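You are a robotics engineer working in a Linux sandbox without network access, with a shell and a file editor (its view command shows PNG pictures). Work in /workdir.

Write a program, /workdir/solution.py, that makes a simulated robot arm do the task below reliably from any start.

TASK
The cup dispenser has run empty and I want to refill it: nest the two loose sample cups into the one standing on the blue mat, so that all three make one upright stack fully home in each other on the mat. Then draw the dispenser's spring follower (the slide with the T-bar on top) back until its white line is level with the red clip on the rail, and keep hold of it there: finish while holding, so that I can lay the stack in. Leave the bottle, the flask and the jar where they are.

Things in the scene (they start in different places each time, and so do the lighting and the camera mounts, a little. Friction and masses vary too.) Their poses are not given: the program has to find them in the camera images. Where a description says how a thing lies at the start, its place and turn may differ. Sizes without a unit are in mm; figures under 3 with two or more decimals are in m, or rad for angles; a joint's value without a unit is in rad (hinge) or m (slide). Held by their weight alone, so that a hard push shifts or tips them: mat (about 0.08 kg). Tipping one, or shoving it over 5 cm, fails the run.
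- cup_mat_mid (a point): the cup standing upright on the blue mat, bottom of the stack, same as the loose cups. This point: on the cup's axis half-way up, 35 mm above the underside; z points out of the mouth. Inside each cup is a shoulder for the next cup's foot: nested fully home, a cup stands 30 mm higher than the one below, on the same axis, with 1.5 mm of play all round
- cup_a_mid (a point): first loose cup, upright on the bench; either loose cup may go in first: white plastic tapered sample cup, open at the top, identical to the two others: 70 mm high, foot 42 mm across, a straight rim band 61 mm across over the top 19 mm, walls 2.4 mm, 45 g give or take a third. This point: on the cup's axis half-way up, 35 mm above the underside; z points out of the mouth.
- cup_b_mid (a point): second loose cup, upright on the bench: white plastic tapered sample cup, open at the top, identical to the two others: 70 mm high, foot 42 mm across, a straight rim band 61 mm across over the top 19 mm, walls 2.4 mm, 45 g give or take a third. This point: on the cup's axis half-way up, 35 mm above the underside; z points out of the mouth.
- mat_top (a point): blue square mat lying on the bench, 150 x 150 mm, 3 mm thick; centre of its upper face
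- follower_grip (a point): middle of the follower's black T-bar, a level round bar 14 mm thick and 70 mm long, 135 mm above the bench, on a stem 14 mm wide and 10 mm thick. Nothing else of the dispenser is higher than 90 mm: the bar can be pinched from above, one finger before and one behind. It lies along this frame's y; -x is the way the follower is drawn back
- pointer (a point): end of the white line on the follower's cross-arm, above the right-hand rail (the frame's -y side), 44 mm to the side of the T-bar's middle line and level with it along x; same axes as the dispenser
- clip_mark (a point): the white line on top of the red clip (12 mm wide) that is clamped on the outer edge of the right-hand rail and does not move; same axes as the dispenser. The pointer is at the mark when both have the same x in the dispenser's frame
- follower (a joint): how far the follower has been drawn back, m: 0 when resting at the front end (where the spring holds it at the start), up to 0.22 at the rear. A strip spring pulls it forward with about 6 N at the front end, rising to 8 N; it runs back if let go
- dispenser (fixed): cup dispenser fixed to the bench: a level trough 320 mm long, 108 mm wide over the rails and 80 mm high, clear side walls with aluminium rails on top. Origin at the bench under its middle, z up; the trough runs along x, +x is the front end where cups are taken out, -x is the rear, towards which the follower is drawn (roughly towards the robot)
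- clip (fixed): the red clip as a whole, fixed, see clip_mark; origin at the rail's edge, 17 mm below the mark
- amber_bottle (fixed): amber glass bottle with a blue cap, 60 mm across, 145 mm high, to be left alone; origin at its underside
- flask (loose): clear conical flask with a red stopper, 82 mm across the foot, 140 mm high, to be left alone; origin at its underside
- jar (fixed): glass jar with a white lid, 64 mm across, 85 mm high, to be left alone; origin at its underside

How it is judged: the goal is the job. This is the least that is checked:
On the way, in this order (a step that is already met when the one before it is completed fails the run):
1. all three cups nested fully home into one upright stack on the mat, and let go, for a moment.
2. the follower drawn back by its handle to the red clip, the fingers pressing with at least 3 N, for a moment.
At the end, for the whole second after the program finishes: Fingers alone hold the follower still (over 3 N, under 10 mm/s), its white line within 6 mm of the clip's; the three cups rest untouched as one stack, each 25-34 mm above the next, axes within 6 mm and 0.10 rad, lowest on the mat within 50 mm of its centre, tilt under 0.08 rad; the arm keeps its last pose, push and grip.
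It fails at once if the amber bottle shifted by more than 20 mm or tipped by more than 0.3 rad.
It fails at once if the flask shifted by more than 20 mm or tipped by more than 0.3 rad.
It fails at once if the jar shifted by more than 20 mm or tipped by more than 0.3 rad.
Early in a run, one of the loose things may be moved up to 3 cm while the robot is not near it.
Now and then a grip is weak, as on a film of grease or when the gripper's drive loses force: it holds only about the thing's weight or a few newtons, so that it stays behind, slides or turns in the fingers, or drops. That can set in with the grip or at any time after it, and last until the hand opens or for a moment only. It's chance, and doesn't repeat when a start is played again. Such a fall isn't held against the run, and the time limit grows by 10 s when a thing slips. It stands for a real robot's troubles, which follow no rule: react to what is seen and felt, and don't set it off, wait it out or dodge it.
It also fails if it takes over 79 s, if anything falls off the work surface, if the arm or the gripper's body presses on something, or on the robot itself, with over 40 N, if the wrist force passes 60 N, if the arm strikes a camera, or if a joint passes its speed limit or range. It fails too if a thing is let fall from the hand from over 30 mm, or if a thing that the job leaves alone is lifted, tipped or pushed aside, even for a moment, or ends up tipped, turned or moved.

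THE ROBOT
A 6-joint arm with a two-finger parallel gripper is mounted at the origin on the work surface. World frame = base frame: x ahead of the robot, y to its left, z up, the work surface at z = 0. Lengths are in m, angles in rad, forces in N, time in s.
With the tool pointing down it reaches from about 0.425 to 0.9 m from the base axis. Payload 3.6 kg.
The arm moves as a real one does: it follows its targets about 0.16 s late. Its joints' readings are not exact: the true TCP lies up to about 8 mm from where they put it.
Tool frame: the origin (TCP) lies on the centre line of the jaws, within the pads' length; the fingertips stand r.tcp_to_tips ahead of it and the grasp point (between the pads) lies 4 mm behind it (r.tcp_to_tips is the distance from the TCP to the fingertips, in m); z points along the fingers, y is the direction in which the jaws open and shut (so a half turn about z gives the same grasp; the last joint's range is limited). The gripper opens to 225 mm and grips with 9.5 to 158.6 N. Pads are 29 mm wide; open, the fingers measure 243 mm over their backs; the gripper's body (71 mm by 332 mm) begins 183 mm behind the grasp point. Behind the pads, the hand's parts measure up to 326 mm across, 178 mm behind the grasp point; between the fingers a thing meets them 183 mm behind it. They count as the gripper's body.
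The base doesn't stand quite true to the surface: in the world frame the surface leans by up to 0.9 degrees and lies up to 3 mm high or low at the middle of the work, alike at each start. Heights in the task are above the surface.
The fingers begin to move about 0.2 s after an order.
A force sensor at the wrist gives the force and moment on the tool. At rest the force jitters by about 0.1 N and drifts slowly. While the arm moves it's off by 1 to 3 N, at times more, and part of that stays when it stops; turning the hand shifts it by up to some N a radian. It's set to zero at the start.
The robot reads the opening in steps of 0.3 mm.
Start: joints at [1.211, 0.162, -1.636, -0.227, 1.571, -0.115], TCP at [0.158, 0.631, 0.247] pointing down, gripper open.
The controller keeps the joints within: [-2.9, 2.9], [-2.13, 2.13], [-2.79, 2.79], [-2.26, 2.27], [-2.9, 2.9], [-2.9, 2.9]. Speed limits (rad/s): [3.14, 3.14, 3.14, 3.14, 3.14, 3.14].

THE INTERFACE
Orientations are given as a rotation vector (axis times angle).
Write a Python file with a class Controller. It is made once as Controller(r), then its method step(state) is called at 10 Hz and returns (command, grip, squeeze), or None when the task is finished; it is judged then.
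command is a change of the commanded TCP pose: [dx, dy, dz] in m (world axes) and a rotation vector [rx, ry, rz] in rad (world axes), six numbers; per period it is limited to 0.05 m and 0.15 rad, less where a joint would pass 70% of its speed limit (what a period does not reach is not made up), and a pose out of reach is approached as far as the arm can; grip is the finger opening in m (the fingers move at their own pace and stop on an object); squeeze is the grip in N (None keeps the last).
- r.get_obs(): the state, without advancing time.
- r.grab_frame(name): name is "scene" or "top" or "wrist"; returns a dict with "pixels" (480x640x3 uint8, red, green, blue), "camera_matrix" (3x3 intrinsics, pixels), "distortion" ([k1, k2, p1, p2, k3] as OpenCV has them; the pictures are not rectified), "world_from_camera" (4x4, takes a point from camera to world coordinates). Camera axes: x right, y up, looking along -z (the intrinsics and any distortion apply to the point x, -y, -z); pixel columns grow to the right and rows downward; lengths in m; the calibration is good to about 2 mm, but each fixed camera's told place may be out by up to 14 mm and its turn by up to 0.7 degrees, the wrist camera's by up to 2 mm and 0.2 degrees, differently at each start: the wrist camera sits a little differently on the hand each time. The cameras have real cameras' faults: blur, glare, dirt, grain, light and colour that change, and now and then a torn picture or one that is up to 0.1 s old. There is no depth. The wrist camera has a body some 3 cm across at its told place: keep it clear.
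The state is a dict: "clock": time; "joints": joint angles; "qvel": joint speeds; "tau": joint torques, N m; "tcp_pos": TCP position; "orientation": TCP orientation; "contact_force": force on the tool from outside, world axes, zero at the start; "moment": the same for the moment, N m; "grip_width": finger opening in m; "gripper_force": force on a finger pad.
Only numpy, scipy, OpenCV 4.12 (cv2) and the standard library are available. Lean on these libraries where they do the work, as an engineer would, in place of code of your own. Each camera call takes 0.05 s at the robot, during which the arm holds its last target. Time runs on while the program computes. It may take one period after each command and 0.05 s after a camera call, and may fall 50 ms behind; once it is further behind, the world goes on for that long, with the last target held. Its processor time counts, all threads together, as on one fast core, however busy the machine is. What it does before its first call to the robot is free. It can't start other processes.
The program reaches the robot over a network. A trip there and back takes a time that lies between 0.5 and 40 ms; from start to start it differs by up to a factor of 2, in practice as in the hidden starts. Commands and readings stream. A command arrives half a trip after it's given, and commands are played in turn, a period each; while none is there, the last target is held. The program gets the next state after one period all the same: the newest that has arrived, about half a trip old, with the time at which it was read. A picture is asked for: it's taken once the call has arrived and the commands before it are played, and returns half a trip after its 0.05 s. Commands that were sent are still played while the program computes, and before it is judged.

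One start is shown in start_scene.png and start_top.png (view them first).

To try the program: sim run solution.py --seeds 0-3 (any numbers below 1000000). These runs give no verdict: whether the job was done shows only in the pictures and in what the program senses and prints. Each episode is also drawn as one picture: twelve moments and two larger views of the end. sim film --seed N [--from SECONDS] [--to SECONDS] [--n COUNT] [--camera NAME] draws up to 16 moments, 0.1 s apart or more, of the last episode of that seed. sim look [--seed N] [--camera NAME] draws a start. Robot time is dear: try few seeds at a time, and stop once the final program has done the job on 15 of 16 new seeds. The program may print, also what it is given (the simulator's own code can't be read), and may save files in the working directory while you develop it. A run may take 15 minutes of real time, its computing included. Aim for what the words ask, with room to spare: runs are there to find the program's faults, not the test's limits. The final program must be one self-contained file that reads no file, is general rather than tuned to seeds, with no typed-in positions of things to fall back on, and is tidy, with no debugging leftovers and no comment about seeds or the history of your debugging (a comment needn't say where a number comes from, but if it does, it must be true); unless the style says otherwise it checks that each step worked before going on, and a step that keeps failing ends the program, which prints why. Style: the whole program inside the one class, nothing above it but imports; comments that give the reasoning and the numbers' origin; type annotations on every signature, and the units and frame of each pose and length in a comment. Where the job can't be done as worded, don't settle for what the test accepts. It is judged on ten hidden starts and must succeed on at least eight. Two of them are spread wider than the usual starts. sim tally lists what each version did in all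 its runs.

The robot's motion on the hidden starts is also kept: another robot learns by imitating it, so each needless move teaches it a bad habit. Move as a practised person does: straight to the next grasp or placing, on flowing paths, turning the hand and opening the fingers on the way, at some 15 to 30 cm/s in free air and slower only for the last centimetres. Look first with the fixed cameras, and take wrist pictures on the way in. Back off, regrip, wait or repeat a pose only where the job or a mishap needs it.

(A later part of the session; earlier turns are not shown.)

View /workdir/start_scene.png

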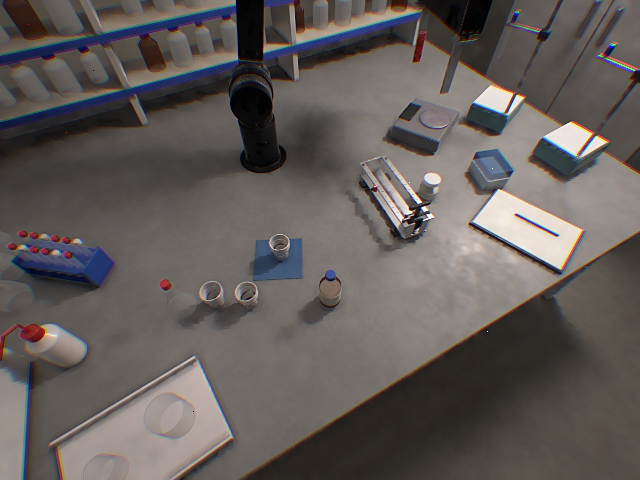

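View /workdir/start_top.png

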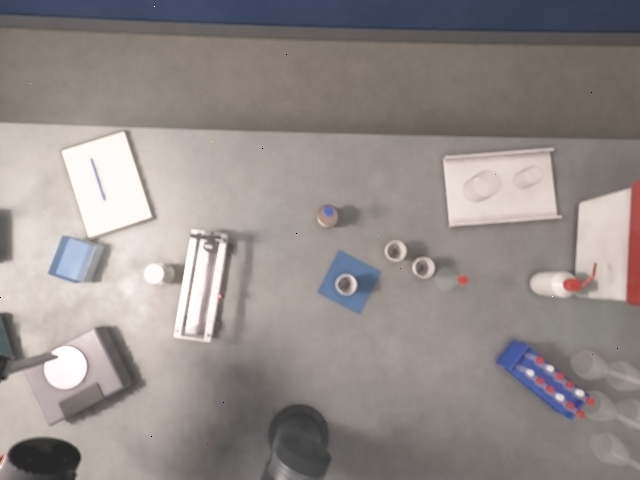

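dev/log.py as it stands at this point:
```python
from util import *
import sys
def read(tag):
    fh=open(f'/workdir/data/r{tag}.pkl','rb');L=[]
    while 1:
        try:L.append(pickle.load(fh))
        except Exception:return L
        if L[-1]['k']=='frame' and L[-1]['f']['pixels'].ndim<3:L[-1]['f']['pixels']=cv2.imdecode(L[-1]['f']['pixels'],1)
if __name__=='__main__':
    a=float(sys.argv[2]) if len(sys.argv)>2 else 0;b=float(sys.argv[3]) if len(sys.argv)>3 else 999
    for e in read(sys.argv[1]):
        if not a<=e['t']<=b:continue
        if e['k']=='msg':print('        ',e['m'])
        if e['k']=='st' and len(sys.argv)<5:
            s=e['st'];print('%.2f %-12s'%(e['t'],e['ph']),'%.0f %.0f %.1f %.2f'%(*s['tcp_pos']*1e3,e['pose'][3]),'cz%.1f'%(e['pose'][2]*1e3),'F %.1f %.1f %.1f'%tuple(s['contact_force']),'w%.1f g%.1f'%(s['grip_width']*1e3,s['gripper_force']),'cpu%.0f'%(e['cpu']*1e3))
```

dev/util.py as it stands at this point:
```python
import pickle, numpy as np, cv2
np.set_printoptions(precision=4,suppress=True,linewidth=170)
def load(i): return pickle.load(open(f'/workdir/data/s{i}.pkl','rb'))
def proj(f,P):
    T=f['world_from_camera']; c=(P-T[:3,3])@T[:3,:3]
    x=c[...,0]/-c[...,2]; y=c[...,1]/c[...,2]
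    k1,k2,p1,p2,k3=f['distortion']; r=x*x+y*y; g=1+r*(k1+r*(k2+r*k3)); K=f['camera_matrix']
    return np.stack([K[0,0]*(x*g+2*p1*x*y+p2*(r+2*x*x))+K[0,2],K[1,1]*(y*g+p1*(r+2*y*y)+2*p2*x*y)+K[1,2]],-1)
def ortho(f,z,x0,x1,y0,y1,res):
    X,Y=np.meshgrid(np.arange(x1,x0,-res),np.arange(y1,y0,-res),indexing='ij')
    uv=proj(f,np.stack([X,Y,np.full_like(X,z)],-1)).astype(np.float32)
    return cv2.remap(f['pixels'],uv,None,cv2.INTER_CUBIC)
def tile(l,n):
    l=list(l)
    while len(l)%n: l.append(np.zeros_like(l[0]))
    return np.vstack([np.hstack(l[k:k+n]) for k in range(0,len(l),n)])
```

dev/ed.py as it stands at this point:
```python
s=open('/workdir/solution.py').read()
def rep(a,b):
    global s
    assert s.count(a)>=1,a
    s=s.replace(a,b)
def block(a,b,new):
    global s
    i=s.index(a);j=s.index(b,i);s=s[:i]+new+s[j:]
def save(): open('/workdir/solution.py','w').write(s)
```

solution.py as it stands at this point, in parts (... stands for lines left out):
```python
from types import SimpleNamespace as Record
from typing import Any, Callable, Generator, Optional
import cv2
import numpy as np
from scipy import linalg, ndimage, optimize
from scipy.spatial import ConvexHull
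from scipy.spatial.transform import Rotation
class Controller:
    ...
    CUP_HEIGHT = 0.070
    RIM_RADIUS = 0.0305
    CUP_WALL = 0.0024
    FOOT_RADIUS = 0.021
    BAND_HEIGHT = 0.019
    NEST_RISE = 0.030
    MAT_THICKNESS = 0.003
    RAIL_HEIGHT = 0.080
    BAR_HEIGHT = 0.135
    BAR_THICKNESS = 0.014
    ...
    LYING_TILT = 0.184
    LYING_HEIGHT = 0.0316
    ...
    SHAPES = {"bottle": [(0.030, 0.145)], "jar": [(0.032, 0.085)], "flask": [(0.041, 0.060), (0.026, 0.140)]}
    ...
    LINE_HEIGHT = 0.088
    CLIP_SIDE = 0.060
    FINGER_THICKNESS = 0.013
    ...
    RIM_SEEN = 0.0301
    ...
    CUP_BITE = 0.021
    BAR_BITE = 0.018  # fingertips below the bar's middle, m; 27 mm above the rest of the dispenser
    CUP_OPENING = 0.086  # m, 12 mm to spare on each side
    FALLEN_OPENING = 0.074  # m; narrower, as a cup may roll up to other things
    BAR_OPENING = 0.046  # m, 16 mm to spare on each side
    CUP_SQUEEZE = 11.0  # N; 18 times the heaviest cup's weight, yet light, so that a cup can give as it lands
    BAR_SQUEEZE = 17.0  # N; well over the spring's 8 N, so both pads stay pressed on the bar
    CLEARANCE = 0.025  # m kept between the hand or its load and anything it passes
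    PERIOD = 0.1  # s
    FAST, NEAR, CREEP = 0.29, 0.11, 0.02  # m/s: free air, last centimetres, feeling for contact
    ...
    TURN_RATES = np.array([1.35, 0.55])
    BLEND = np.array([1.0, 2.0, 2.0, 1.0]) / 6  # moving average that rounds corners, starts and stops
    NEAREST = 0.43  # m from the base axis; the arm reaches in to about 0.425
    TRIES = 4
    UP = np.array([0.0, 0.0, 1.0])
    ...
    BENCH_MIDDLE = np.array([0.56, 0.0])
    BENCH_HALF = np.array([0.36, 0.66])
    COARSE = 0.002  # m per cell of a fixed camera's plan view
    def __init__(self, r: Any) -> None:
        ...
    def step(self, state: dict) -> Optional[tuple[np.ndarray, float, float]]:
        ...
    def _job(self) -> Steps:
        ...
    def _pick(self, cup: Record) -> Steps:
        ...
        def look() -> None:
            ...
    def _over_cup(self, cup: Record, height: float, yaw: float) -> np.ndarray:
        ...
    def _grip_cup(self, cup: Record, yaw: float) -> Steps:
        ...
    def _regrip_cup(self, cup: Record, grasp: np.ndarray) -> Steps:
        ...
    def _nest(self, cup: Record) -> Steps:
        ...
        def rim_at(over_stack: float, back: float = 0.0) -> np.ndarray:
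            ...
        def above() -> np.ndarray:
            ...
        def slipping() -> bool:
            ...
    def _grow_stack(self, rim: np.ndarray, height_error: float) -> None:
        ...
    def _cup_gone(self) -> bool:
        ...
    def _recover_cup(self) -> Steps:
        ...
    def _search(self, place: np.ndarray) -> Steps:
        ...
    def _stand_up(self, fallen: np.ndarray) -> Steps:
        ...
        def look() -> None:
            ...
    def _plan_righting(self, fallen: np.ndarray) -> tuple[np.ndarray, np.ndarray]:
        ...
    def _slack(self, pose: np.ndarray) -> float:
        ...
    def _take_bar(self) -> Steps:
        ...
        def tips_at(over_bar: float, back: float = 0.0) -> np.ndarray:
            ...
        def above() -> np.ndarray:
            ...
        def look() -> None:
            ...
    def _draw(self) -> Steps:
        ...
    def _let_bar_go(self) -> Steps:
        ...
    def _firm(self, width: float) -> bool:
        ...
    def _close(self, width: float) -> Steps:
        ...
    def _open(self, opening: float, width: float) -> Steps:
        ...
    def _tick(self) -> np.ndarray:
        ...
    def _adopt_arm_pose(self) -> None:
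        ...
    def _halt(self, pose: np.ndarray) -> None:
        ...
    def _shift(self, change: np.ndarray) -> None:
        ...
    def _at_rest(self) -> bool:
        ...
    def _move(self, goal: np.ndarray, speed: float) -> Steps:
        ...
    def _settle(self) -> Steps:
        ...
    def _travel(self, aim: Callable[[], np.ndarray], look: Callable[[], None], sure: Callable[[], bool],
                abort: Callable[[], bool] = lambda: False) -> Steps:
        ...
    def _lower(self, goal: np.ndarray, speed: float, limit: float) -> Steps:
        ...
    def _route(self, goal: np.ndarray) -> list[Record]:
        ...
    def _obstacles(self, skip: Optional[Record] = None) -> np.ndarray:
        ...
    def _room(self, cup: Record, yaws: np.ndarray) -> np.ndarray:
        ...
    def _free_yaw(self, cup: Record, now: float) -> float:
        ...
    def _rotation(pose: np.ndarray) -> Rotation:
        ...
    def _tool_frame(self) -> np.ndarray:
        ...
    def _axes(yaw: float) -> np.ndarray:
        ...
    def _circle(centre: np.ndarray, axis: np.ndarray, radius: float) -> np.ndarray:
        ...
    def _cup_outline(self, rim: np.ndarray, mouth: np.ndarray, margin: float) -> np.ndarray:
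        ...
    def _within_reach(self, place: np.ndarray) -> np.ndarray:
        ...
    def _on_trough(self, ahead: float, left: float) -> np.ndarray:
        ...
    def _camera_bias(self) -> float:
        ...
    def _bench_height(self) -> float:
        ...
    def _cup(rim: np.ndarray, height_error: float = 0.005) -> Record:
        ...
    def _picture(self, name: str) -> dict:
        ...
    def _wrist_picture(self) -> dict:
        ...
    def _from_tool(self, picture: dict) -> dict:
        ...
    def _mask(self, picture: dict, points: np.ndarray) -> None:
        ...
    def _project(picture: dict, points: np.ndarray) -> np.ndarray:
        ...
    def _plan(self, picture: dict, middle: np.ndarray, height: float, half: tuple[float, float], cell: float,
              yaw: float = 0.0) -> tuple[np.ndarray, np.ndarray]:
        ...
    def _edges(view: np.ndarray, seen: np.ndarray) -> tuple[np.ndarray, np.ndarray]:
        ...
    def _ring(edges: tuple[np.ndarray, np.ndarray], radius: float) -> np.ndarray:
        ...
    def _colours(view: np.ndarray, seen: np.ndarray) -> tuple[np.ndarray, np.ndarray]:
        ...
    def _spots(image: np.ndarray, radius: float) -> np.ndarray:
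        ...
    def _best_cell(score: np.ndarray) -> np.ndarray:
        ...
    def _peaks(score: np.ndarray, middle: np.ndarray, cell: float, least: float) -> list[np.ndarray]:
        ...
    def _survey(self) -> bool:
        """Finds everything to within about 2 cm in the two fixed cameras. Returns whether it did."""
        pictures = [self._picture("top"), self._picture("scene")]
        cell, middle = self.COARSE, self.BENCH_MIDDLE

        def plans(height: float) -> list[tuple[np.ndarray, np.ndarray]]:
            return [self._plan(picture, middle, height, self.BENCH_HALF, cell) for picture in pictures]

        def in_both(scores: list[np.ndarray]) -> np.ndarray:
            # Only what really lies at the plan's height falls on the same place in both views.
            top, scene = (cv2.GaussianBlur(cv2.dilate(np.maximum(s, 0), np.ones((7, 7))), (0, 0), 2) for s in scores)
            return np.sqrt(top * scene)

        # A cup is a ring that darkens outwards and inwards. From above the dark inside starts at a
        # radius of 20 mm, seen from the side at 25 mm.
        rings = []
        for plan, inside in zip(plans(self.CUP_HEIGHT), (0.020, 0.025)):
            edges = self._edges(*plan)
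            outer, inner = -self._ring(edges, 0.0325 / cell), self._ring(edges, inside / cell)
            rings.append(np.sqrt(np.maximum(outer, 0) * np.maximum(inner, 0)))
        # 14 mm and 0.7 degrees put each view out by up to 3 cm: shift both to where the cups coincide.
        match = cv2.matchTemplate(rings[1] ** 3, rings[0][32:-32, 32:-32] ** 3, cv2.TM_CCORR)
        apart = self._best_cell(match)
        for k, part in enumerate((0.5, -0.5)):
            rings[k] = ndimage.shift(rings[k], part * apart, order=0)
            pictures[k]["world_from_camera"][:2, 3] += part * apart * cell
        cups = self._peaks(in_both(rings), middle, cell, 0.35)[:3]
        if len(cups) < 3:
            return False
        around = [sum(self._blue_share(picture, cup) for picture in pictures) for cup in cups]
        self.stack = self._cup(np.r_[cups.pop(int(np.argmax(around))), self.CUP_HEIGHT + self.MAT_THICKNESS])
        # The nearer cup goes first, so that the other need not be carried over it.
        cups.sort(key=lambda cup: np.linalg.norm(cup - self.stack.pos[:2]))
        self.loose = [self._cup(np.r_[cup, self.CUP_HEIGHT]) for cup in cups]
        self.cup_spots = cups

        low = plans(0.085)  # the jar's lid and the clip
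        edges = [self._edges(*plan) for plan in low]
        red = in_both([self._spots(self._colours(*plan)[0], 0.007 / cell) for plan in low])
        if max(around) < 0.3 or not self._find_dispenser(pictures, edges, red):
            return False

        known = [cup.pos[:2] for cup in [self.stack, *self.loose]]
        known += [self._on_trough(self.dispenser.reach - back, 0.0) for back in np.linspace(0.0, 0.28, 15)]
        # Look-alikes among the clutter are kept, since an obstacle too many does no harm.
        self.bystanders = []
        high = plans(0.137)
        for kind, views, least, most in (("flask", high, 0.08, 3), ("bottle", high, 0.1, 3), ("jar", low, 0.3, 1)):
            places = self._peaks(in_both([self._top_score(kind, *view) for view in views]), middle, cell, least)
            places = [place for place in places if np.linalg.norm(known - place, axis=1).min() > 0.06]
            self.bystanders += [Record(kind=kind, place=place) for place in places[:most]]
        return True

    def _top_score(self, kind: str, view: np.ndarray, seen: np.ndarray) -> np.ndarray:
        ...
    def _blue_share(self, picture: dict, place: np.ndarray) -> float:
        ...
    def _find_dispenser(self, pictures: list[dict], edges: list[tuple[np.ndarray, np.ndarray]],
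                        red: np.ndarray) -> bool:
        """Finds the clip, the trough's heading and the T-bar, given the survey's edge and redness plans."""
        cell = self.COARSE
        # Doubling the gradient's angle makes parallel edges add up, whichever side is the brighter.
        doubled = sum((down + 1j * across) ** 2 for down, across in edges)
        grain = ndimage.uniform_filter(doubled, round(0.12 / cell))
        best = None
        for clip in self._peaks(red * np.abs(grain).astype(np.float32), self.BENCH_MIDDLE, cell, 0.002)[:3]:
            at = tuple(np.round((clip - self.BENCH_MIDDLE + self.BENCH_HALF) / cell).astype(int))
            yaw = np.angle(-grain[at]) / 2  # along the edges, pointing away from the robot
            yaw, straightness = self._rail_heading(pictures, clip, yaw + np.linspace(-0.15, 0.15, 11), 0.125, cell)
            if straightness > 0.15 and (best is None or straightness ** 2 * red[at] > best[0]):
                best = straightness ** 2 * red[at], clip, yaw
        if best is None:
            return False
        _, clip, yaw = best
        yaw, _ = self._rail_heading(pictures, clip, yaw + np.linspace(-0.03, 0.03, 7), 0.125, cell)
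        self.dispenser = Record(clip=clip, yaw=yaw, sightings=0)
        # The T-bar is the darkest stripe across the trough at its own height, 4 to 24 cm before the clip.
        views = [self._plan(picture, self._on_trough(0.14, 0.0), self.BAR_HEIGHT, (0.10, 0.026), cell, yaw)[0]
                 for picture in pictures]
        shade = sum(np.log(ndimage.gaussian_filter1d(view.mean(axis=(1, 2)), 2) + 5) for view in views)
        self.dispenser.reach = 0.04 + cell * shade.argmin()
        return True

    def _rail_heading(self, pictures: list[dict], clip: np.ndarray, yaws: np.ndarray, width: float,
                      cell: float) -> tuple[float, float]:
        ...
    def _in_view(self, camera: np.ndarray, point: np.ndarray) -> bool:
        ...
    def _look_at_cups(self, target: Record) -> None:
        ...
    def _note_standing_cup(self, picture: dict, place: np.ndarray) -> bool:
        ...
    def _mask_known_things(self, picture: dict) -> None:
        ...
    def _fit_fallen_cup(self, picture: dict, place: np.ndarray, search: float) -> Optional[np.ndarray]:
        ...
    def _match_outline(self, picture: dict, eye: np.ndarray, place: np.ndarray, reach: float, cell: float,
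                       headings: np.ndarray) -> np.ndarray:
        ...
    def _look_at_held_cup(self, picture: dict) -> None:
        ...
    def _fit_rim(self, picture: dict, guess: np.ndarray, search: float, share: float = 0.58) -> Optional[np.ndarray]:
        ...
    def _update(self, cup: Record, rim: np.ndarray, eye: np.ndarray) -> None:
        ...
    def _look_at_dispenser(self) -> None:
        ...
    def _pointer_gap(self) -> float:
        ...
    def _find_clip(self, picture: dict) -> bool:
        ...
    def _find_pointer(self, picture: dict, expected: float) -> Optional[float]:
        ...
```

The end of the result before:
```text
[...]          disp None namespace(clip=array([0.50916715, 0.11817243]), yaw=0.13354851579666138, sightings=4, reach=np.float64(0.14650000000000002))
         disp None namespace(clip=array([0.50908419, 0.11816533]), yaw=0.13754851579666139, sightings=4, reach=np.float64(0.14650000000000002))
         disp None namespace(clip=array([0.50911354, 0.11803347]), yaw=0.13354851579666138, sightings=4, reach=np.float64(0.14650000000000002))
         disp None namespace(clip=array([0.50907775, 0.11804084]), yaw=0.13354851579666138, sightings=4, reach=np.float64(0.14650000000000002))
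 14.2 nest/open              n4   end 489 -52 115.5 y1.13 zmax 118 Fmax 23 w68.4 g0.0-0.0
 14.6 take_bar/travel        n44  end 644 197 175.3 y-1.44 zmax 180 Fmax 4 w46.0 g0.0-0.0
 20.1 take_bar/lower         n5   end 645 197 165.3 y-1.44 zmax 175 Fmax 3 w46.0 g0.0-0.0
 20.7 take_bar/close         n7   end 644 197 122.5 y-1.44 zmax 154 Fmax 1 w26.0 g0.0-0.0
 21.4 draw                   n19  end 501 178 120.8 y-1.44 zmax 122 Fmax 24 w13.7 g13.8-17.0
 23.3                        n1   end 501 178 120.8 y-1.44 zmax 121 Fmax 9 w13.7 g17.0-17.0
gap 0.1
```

```bash
cd /workdir/dev && cat > marg.py <<'E'
from log import *
import glob,os,sys
sys.path.insert(0,'/workdir')
from solution import Controller
fs=sorted(glob.glob('/workdir/data/r4*.pkl'),key=os.path.getmtime)
starts={}
for f in fs:
    L=read(f[-9:-4]);starts[f[-9:-4]]={e['name']:e['f'] for e in L[:6] if e['k']=='frame'}
pickle.dump(starts,open('/workdir/data/starts_all.pk','wb'))
class C(Controller):
    def _peaks(s,score,middle,cell,least):
        if least in(0.35,0.002):
            fr=sys._getframe(1).f_locals
            P=Controller._peaks(score,middle,cell,least*.3)[:5]
            ix=[tuple(np.round((p-middle+s.BENCH_HALF)/cell).astype(int)) for p in P]
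            if least==.35: 
                print('cups',[round(float(score[i]),2) for i in ix],end=' ')
                for r in fr['rings']:
                    Q=Controller._peaks(r,middle,cell,.1)[:6]
                    print('|',' '.join('%.2f%s'%(r[tuple(np.round((q-middle+s.BENCH_HALF)/cell).astype(int))],'*' if min(np.linalg.norm(q-p) for p in P[:3])<.02 else '') for q in Q),end=' ')
            else: print('clip',[round(float(score[i]),3) for i in ix[:3]])
        return Controller._peaks(score,middle,cell,least)
for t,F in starts.items():
    class R:
        tcp_to_tips=.009
        def grab_frame(s,n): return F[n]
    print(t,end=' ');C(R())._survey()
ims=[cv2.resize(F['top']['pixels'][...,::-1],None,fx=.6,fy=.6,interpolation=cv2.INTER_AREA) for F in list(starts.values())[:25]]
cv2.imwrite('/workdir/pics/o.png',tile(ims,5))
E
python3 marg.py
```

View /workdir/pics/o.png

```text
48313 cups [0.71, 0.68, 0.64, 0.24, 0.22] | 0.84* 0.82* 0.76* 0.34 0.32 0.30 | 0.65* 0.59* 0.57* 0.23 0.23 0.22 clip [0.069, 0.011, 0.008]
48593 cups [0.74, 0.71, 0.7, 0.23, 0.23] | 0.81* 0.78* 0.75* 0.36 0.36 0.30 | 0.72* 0.69* 0.65* 0.23 0.23 0.23 clip [0.068, 0.013, 0.01]
45826 cups [0.78, 0.72, 0.71, 0.23, 0.21] | 0.83* 0.82* 0.73* 0.30 0.29 0.27 | 0.77* 0.73* 0.69* 0.26 0.26 0.25 clip [0.093, 0.027, 0.021]
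47383 cups [0.72, 0.7, 0.67, 0.22, 0.18] | 0.74* 0.70* 0.69* 0.23 0.21 0.21 | 0.75* 0.73* 0.68* 0.27 0.26 0.26 clip [0.066, 0.007, 0.007]
45556 cups [0.74, 0.72, 0.67, 0.25, 0.24] | 0.88* 0.82* 0.79* 0.41 0.33 0.33 | 0.69* 0.66* 0.57* 0.25 0.25 0.24 clip [0.065, 0.006, 0.005]
47516 cups [0.75, 0.72, 0.72, 0.28, 0.2] | 0.86* 0.78* 0.78* 0.39 0.31 0.28 | 0.70* 0.70* 0.69* 0.26 0.24 0.23 clip [0.067, 0.006, 0.006]
46979 cups [0.7, 0.67, 0.65, 0.23, 0.22] | 0.89* 0.85* 0.84* 0.35 0.35 0.32 | 0.60* 0.56* 0.53* 0.22 0.20 0.19 clip [0.077, 0.005, 0.005]
45051 cups [0.75, 0.75, 0.72, 0.24, 0.24] | 0.82* 0.81* 0.80* 0.33 0.30 0.30 | 0.76* 0.73* 0.68* 0.27 0.24 0.22 clip [0.084, 0.005, 0.005]
49331 cups [0.59, 0.56, 0.55, 0.23, 0.18] | 0.68* 0.64* 0.61* 0.25 0.22 0.20 | 0.55* 0.54* 0.50* 0.25 0.24 0.22 clip [0.044, 0.014, 0.008]
49145 cups [0.75, 0.74, 0.7, 0.25, 0.19] | 0.83* 0.79* 0.79* 0.33 0.29 0.24 | 0.74* 0.69* 0.65* 0.29 0.23 0.22 clip [0.067, 0.008, 0.007]
46214 cups [0.77, 0.74, 0.73, 0.2, 0.18] | 0.89* 0.84* 0.77* 0.24 0.24 0.23 | 0.72* 0.70* 0.69* 0.29 0.27 0.25 clip [0.01, 0.005, 0.003]
49698 cups [0.79, 0.7, 0.69, 0.26, 0.25] | 0.85* 0.77* 0.74* 0.33 0.29 0.26 | 0.77* 0.68* 0.67* 0.28 0.27 0.27 clip [0.065, 0.009, 0.007]
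47504 cups [0.69, 0.67, 0.64, 0.24, 0.22] | 0.74* 0.67* 0.66* 0.30 0.29 0.28 | 0.70* 0.68* 0.66* 0.28 0.25 0.23 clip [0.023, 0.006, 0.004]
49372 cups [0.69, 0.64, 0.64, 0.24, 0.18] | 0.68* 0.64* 0.60* 0.27 0.24 0.22 | 0.73* 0.71* 0.69* 0.29 0.27 0.25 clip [0.046, 0.013, 0.005]
48967 cups [0.69, 0.63, 0.62, 0.24, 0.21] | 0.84* 0.78* 0.78* 0.34 0.32 0.31 | 0.61* 0.54* 0.53* 0.23 0.21 0.21 clip [0.049, 0.005, 0.003]
47138 cups [0.76, 0.68, 0.68, 0.24, 0.23] | 0.83* 0.79* 0.75* 0.33 0.33 0.31 | 0.74* 0.65* 0.61* 0.31 0.25 0.24 clip [0.064, 0.011, 0.007]
49322 cups [0.79, 0.75, 0.68, 0.24, 0.23] | 0.87* 0.82* 0.73* 0.34 0.33 0.33 | 0.76* 0.74* 0.67* 0.29 0.22 0.21 clip [0.064, 0.006, 0.005]
46467 cups [0.68, 0.64, 0.62, 0.22, 0.19] | 0.71* 0.67* 0.64* 0.35 0.27 0.23 | 0.69* 0.68* 0.62* 0.26 0.23 0.22 clip [0.052, 0.006, 0.005]
48259 cups [0.79, 0.75, 0.72, 0.28, 0.22] | 0.89* 0.83* 0.82* 0.32 0.28 0.25 | 0.73* 0.72* 0.68* 0.36 0.27 0.25 clip [0.043, 0.005, 0.004]
49211 cups [0.75, 0.72, 0.69, 0.22, 0.21] | 0.81* 0.78* 0.75* 0.27 0.25 0.24 | 0.74* 0.70* 0.66* 0.26 0.24 0.23 clip [0.061, 0.005, 0.003]
49728 cups [0.75, 0.75, 0.74, 0.29, 0.25] | 0.86* 0.82* 0.81* 0.34 0.34 0.34 | 0.72* 0.71* 0.71* 0.30 0.29 0.26 clip [0.077, 0.004, 0.004]
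49131 cups [0.74, 0.74, 0.74, 0.25, 0.24] | 0.83* 0.81* 0.81* 0.31 0.30 0.27 | 0.72* 0.71* 0.70* 0.31 0.24 0.22 clip [0.043, 0.006, 0.004]
45906 cups [0.69, 0.67, 0.6, 0.28, 0.23] | 0.82* 0.74* 0.70* 0.38 0.28 0.27 | 0.64* 0.61* 0.55* 0.27 0.25 0.25 clip [0.008, 0.007, 0.007]
48111 cups [0.77, 0.74, 0.73, 0.26, 0.25] | 0.86* 0.82* 0.80* 0.35 0.33 0.32 | 0.73* 0.72* 0.69* 0.32 0.28 0.25 clip [0.033, 0.013, 0.008]
47804 cups [0.78, 0.77, 0.76, 0.26, 0.26] | 0.87* 0.83* 0.81* 0.35 0.34 0.32 | 0.75* 0.75* 0.74* 0.31 0.27 0.26 clip [0.076, 0.005, 0.005]
46486 cups [0.7, 0.65, 0.65, 0.21, 0.19] | 0.77* 0.69* 0.67* 0.31 0.26 0.25 | 0.67* 0.67* 0.64* 0.29 0.25 0.24 clip [0.063, 0.007, 0.006]
49123 cups [0.77, 0.73, 0.73, 0.23, 0.23] | 0.84* 0.83* 0.80* 0.36 0.33 0.31 | 0.75* 0.70* 0.69* 0.24 0.23 0.23 clip [0.075, 0.011, 0.006]
48880 cups [0.78, 0.75, 0.75, 0.24, 0.23] | 0.87* 0.86* 0.83* 0.39 0.35 0.30 | 0.75* 0.71* 0.68* 0.24 0.23 0.22 clip [0.075, 0.004, 0.003]
```

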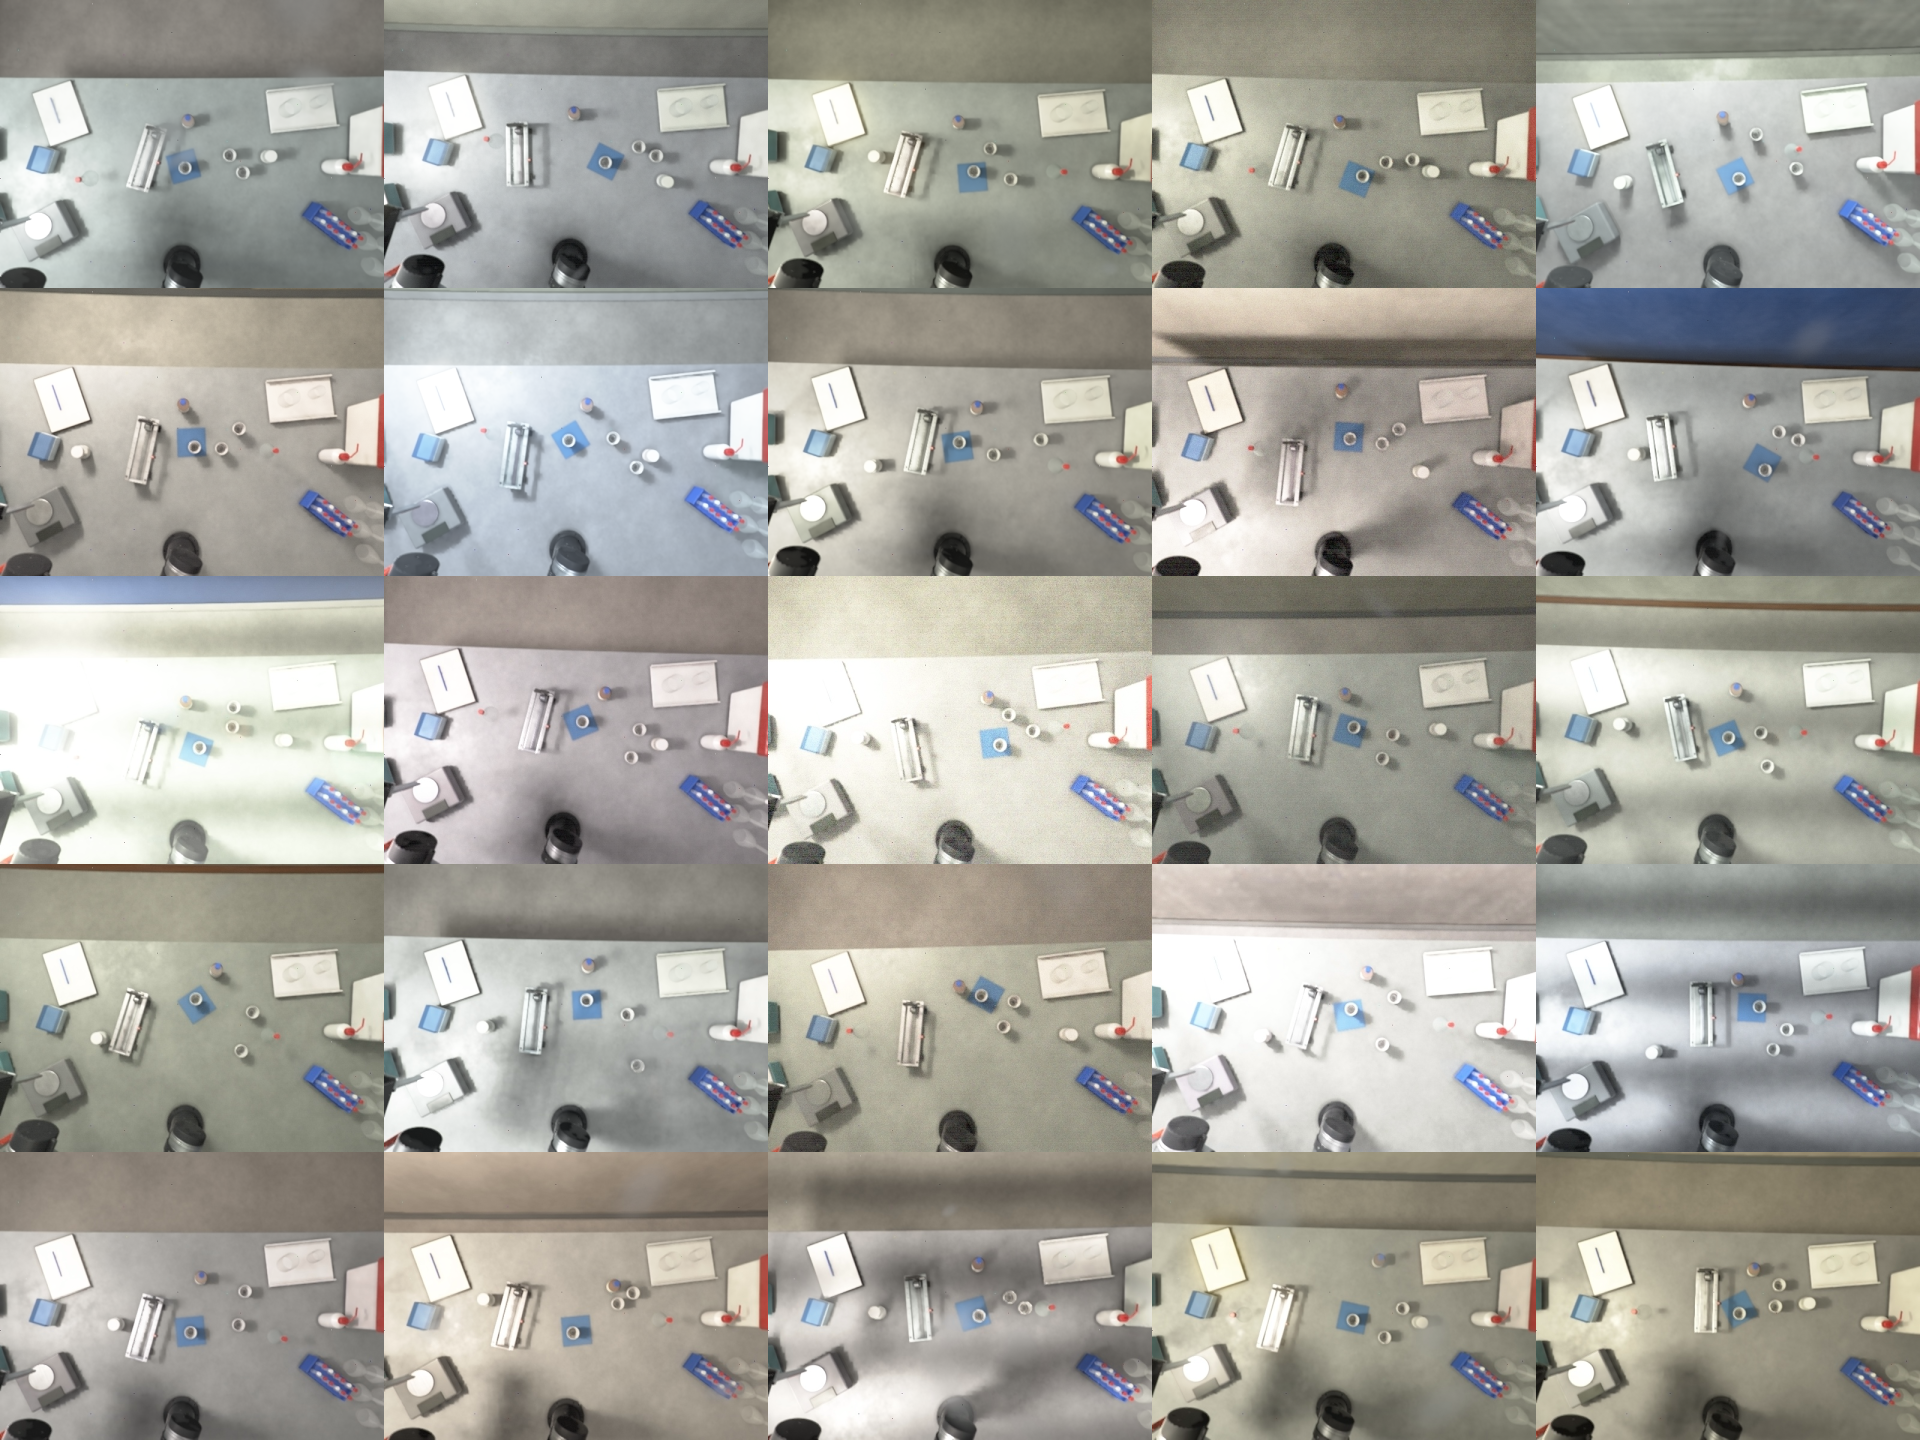

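```bash
cd /workdir/dev && cp ../solution.py ref_solution.py && cat > smt.py <<'E'
from util import *
import sys,collections
from multiprocessing import Pool
sys.path.insert(0,'/workdir')
from solution import Controller
from ref_solution import Controller as Ref
starts=pickle.load(open('/workdir/data/starts_all.pk','rb'))
def sv(C,F):
    class R:
        tcp_to_tips=.009
        def grab_frame(s,n): return F[n]
    c=C(R());return c if c._survey() else None
def things(c):
    d={'stack':[c.stack.pos],'cup':[k.pos for k in c.loose],'clip':[np.r_[c.dispenser.clip,.085]],'bar':[np.r_[c._on_trough(c.dispenser.reach,0),.135]]}
    for b in c.bystanders:
        if abs(b.place[1])<.56 and b.place[0]>.33: d.setdefault(b.kind,[]).append(np.r_[b.place,.085 if b.kind=='jar' else .137])
    return d
def one(t):
    F=starts[t];r=sv(Ref,F);T=things(r);out=[]
    def cmp(c):
        if c is None: return ['none']
        U=things(c);bad=[k for k in T if any(min([np.linalg.norm(p-q) for q in U.get(k,[])]+[9])>.03 for p in T[k])]
        if abs(c.dispenser.yaw-r.dispenser.yaw)>.04: bad.append('yaw')
        return bad+['extra '+k for k in U if len(U[k])>len(T.get(k,[]))]
    out.append(('clean','',t,cmp(sv(Controller,F))))
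    for k in T:
        for cam in('top','scene'):
            f=dict(F[cam]);px=r._project(dict(f,distortion=np.array(f['distortion'])),T[k][0][None])[0]
            im=f['pixels'].astype(np.float32);yy,xx=np.mgrid[:480,:640]
            w=np.exp(-(np.hypot(xx-px[0],yy-px[1])/34)**4)[...,None]*.92
            f['pixels']=(im*(1-w)+w*(.6*cv2.GaussianBlur(im,(0,0),5)+.4*im.mean((0,1)))).astype(np.uint8)
            out.append((k,cam,t,cmp(sv(Controller,dict(F,**{cam:f})))))
    return out
if __name__=='__main__':
    R=sum(Pool(8).map(one,list(starts)),[]);D=collections.defaultdict(list)
    for k,cam,t,b in R:D[k,cam].append(b)
    for k,v in D.items():print(k,len(v),dict(collections.Counter(sum(v,[]))))
E
nproc; time python3 smt.py
```

```text
4
('clean', '') 28 {}
('stack', 'top') 28 {'none': 1}
('stack', 'scene') 28 {'none': 2}
('cup', 'top') 28 {'none': 3}
('cup', 'scene') 28 {'none': 2}
('clip', 'top') 28 {'none': 1}
('clip', 'scene') 28 {'clip': 2, 'bar': 2, 'yaw': 2, 'none': 1}
('bar', 'top') 28 {}
('bar', 'scene') 28 {}
('flask', 'top') 27 {'flask': 1}
('flask', 'scene') 27 {'flask': 1}
('bottle', 'top') 28 {'bottle': 3}
('bottle', 'scene') 28 {'bottle': 2}
('jar', 'top') 27 {'jar': 4}
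('jar', 'scene') 27 {'jar': 3}

real	2m33.393s
user	9m17.710s
sys	0m7.241s
```

```bash
cd /workdir/dev && cat > e6.py <<'E'
from ed import *
rep('''        def in_both(scores: list[np.ndarray]) -> np.ndarray:
            # Only what really lies at the plan's height falls on the same place in both views.
''','''        def in_both(scores: list[np.ndarray], lone: float = 0.0) -> np.ndarray:
            # Only what really lies at the plan's height falls on the same place in both views. As dirt or
            # a bottle may hide a thing from one camera, a share `lone` of the score needs just one view.
''')
rep('''            return np.sqrt(top * scene)
''','''            return (1 - lone) * np.sqrt(top * scene) + lone * (top + scene) / 2
''')
rep('''        cups = self._peaks(in_both(rings), middle, cell, 0.35)[:3]
''','''        # In test pictures a cup scored over 0.5 in each view, and clutter up to 0.3 on their average.
        cups = self._peaks(in_both(rings, 1.0), middle, cell, 0.3)[:3]
''')
rep('''for plan in low])
        if max(around)''','''for plan in low], 0.5)
        if max(around)''')
rep('cell, 0.002)[:3]:','cell, 0.002)[:5]:')
save()
E
python3 e6.py; sed -i 's/    for k in T:$/    for k in ("stack","cup","clip"):/' smt.py; export OMP_NUM_THREADS=1 OPENBLAS_NUM_THREADS=1; python3 smt.py; sed 's/\*\.92/*1.0/; s/\.6\*cv2.GaussianBlur(im,(0,0),5)+\.4\*/.9*cv2.GaussianBlur(im,(0,0),20)+.1*/' smt.py > smt2.py; python3 smt2.py; python3 marg.py | cut -c1-45
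```

```text
('clean', '') 28 {'clip': 1, 'bar': 1, 'yaw': 1}
('stack', 'top') 28 {'clip': 1, 'bar': 1, 'yaw': 1}
('stack', 'scene') 28 {'clip': 1, 'bar': 1, 'yaw': 1}
('cup', 'top') 28 {'clip': 1, 'bar': 1, 'yaw': 1}
('cup', 'scene') 28 {'clip': 1, 'bar': 1, 'yaw': 1}
('clip', 'top') 28 {'clip': 1, 'bar': 1, 'yaw': 1}
('clip', 'scene') 28 {'clip': 5, 'bar': 5, 'yaw': 5}
('clean', '') 28 {'clip': 1, 'bar': 1, 'yaw': 1}
('stack', 'top') 28 {'none': 3, 'clip': 1, 'bar': 1, 'yaw': 1}
('stack', 'scene') 28 {'clip': 1, 'bar': 1, 'yaw': 1}
('cup', 'top') 28 {'none': 4}
('cup', 'scene') 28 {'bottle': 1, 'clip': 1, 'bar': 1, 'yaw': 1}
('clip', 'top') 28 {'clip': 3, 'bar': 3, 'yaw': 3}
('clip', 'scene') 28 {'none': 2, 'clip': 21, 'bar': 21, 'yaw': 21}
48313 clip [0.073, 0.023, 0.014]
48593 clip [0.078, 0.015, 0.013]
45826 clip [0.108, 0.033, 0.024]
47383 clip [0.073, 0.015, 0.01]
45556 clip [0.077, 0.013, 0.012]
47516 clip [0.077, 0.011, 0.009]
46979 clip [0.094, 0.016, 0.016]
45051 clip [0.091, 0.016, 0.016]
49331 clip [0.048, 0.03, 0.02]
49145 clip [0.069, 0.019, 0.018]
46214 clip [0.024, 0.013, 0.01]
49698 clip [0.071, 0.012, 0.01]
47504 clip [0.035, 0.012, 0.011]
49372 clip [0.053, 0.014, 0.008]
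48967 clip [0.058, 0.012, 0.006]
47138 clip [0.071, 0.017, 0.013]
49322 clip [0.073, 0.019, 0.018]
46467 clip [0.057, 0.007, 0.006]
48259 clip [0.056, 0.006, 0.006]
49211 clip [0.085, 0.012, 0.006]
49728 clip [0.091, 0.011, 0.01]
49131 clip [0.044, 0.007, 0.006]
45906 clip [0.028, 0.011, 0.011]
48111 clip [0.039, 0.017, 0.017]
47804 clip [0.088, 0.014, 0.012]
46486 clip [0.074, 0.011, 0.007]
49123 clip [0.097, 0.016, 0.016]
48880 clip [0.084, 0.014, 0.014]
```

```bash
cd /workdir/dev && cat > cl.py <<'E'
from smt import *
class C(Controller):
    def _rail_heading(s,p,clip,y,*a):
        o=Controller._rail_heading(s,p,clip,y,*a)
        if len(y)==11:
            l=sys._getframe(1).f_locals;print('  (%.2f %.2f) y%.2f s%.2f r%.3f'%(*clip,o[0],o[1],l['red'][l['at']]),end='')
        return o
for t,F in starts.items():
    r=sv(Ref,F);print(t,r.dispenser.clip.round(2),end='');c=sv(C,F);print(' BAD' if np.linalg.norm(c.dispenser.clip-r.dispenser.clip)>.02 else '')
E
python3 cl.py
```

```text
48313 [0.5  0.12]  (0.50 0.12) y-0.31 s0.57 r0.123  (0.57 0.13) y-0.28 s0.28 r0.037  (0.92 0.60) y-1.24 s0.06 r0.046  (0.49 0.21) y-0.31 s0.24 r0.020  (0.54 0.19) y-0.29 s0.22 r0.018
48593 [0.5 0.2]  (0.50 0.20) y0.05 s0.55 r0.122  (0.46 0.25) y0.05 s0.26 r0.025  (0.68 0.26) y-1.45 s0.06 r0.064  (0.58 0.42) y-1.19 s0.07 r0.126  (0.63 0.27) y0.08 s0.08 r0.049
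45826 [0.46 0.2 ]  (0.47 0.20) y-0.25 s0.59 r0.163  (0.52 0.21) y-0.26 s0.34 r0.044  (0.40 0.24) y-0.26 s0.40 r0.040  (0.45 0.28) y-0.27 s0.24 r0.029  (0.65 0.21) y-1.58 s0.07 r0.081
47383 [0.51 0.17]  (0.51 0.17) y-0.24 s0.66 r0.138  (0.59 0.18) y-0.23 s0.27 r0.029  (0.91 -0.65) y-1.55 s0.05 r0.021  (0.69 0.18) y-1.60 s0.07 r0.068  (0.90 -0.48) y-1.48 s0.15 r0.022
45556 [0.45 0.21]  (0.45 0.21) y0.29 s0.39 r0.159  (0.90 0.61) y-1.23 s0.08 r0.036  (0.80 0.45) y0.37 s0.21 r0.036  (0.86 0.48) y0.37 s0.12 r0.036  (0.64 0.51) y-1.22 s0.09 r0.031
47516 [0.48 0.14]  (0.48 0.14) y-0.19 s0.45 r0.155  (0.89 0.65) y-1.22 s0.10 r0.032  (0.45 0.22) y-0.20 s0.17 r0.021  (0.54 0.16) y-0.19 s0.25 r0.013  (0.90 -0.59) y-1.48 s0.07 r0.010
46979 [0.44 0.19]  (0.44 0.19) y-0.13 s0.48 r0.180  (0.75 0.43) y0.36 s0.20 r0.063  (0.87 0.47) y0.35 s0.11 r0.070  (0.81 0.45) y0.36 s0.20 r0.051  (0.52 0.16) y-0.11 s0.37 r0.028
45051 [0.51 0.11]  (0.51 0.11) y-0.18 s0.67 r0.124  (0.90 0.62) y-1.24 s0.10 r0.034  (0.64 0.14) y-0.13 s0.11 r0.045  (0.60 0.12) y-0.16 s0.28 r0.018  (0.50 0.19) y-0.16 s0.27 r0.015
49331 [0.4  0.15]  (0.40 0.14) y-0.05 s0.50 r0.160  (0.90 0.62) y-1.21 s0.13 r0.079  (0.36 0.22) y-0.06 s0.32 r0.042  (0.83 0.47) y0.37 s0.26 r0.055  (0.32 0.18) y-0.07 s0.41 r0.040
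49145 [0.53 0.2 ]  (0.53 0.20) y0.17 s0.43 r0.107  (0.20 0.53) y0.46 s0.07 r0.064  (0.55 0.25) y0.17 s0.22 r0.029  (0.45 0.23) y0.16 s0.29 r0.025  (0.76 0.41) y0.35 s0.29 r0.050
46214 [0.39 0.17]  (0.40 0.17) y-0.26 s0.29 r0.047  (0.48 0.17) y-0.29 s0.13 r0.024  (0.85 0.46) y0.37 s0.13 r0.039  (0.52 0.18) y-0.28 s0.07 r0.035  (0.78 0.44) y0.35 s0.18 r0.033
49698 [0.54 0.09]  (0.54 0.09) y-0.22 s0.62 r0.119  (0.64 0.10) y-0.22 s0.19 r0.023  (0.59 0.43) y-1.14 s0.05 r0.102  (0.90 0.64) y-1.23 s0.10 r0.026  (0.76 0.44) y0.35 s0.29 r0.024
47504 [0.47 0.17]  (0.47 0.17) y0.18 s0.28 r0.082  (0.43 0.12) y0.17 s0.35 r0.033  (0.92 0.50) y0.37 s0.06 r0.036  (0.84 0.48) y0.37 s0.18 r0.034  (0.62 0.25) y-1.36 s0.04 r0.047
49372 [0.52 0.11]  (0.53 0.11) y-0.13 s0.47 r0.145  (0.53 0.51) y-0.36 s0.08 r0.139  (0.91 0.63) y-1.22 s0.12 r0.028  (0.90 0.49) y0.35 s0.09 r0.023  (0.81 0.45) y0.37 s0.25 r0.025
48967 [0.53 0.13]  (0.53 0.13) y0.23 s0.49 r0.138  (0.90 0.62) y-1.52 s0.12 r0.040  (0.90 -0.55) y-1.49 s0.10 r0.017  (0.78 0.46) y0.36 s0.21 r0.028  (0.89 0.50) y0.56 s0.03 r0.040
47138 [0.49 0.23]  (0.49 0.23) y-0.26 s0.47 r0.124  (0.90 0.62) y-1.24 s0.10 r0.045  (0.47 0.31) y-0.28 s0.23 r0.023  (0.45 0.36) y-0.28 s0.09 r0.019  (0.86 -0.53) y-1.47 s0.23 r0.015
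49322 [0.49 0.13]  (0.49 0.13) y-0.08 s0.61 r0.117  (0.90 0.62) y-1.23 s0.12 r0.039  (0.62 0.18) y-0.07 s0.10 r0.057  (0.74 0.44) y0.36 s0.28 r0.027  (0.90 -0.49) y-1.51 s0.15 r0.015
46467 [0.48 0.16]  (0.48 0.16) y-0.08 s0.45 r0.128  (0.45 0.22) y-0.08 s0.23 r0.016  (0.50 0.53) y-0.29 s0.11 r0.068  (0.91 0.60) y-1.23 s0.08 r0.020  (0.89 -0.52) y-1.48 s0.15 r0.014
48259 [0.53 0.11]  (0.53 0.11) y-0.25 s0.28 r0.109  (0.49 -0.54) y1.00 s0.02 r0.153  (0.90 0.66) y-1.23 s0.09 r0.028  (0.20 0.56) y0.41 s0.05 r0.015  (0.89 0.48) y0.36 s0.09 r0.016
49211 [0.54 0.01]  (0.54 0.01) y0.03 s0.56 r0.171  (0.90 0.64) y-1.23 s0.11 r0.035  (0.48 0.61) y-0.44 s0.07 r0.036  (0.90 -0.55) y-1.50 s0.13 r0.013  (0.86 0.46) y0.37 s0.19 r0.018
49728 [0.41 0.13]  (0.41 0.13) y-0.24 s0.60 r0.131  (0.53 0.15) y-0.22 s0.14 r0.024  (0.77 0.45) y0.37 s0.27 r0.026  (0.89 0.65) y-1.22 s0.10 r0.021  (0.84 0.47) y0.37 s0.22 r0.022
49131 [0.49 0.21]  (0.49 0.21) y-0.25 s0.51 r0.070  (0.91 0.63) y-1.23 s0.10 r0.018  (0.61 0.21) y-0.23 s0.14 r0.015  (0.90 -0.50) y-1.48 s0.17 r0.012  (0.60 0.31) y-0.24 s0.07 r0.018
45906 [0.52 0.11]  (0.90 0.61) y-1.24 s0.10 r0.058  (0.90 0.49) y0.36 s0.09 r0.044  (0.85 0.47) y0.34 s0.20 r0.032  (0.89 -0.55) y-1.48 s0.21 r0.017  (0.89 -0.60) y-1.52 s0.12 r0.016 BAD
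48111 [0.44 0.24]  (0.44 0.24) y-0.24 s0.51 r0.061  (0.55 0.26) y-0.23 s0.11 r0.047  (0.90 0.62) y-1.23 s0.10 r0.040  (0.42 0.32) y-0.24 s0.25 r0.017  (0.52 0.20) y-0.22 s0.31 r0.015
47804 [0.56 0.03]  (0.56 0.03) y0.00 s0.59 r0.131  (0.90 0.60) y-1.48 s0.10 r0.034  (0.68 0.09) y0.02 s0.10 r0.044  (0.81 0.46) y0.36 s0.30 r0.030  (0.89 -0.56) y-1.52 s0.10 r0.016
46486 [0.46 0.01]  (0.46 0.01) y-0.07 s0.49 r0.152  (0.90 0.61) y-1.25 s0.11 r0.036  (0.92 -0.53) y-1.58 s0.17 r0.013  (0.88 -0.48) y-1.50 s0.20 r0.011  (0.51 0.37) y-1.20 s0.02 r0.126
49123 [0.5  0.05]  (0.50 0.05) y-0.21 s0.62 r0.145  (0.63 0.06) y-0.21 s0.14 r0.050  (0.89 0.64) y-1.48 s0.13 r0.038  (0.89 -0.52) y-1.49 s0.24 r0.026  (0.90 -0.60) y-1.55 s0.19 r0.022
48880 [0.51 0.12]  (0.51 0.12) y0.13 s0.46 r0.125  (0.90 0.59) y-1.45 s0.08 r0.034  (0.81 0.46) y0.35 s0.28 r0.032  (0.87 0.48) y0.37 s0.15 r0.037  (0.92 0.50) y0.36 s0.06 r0.045
```

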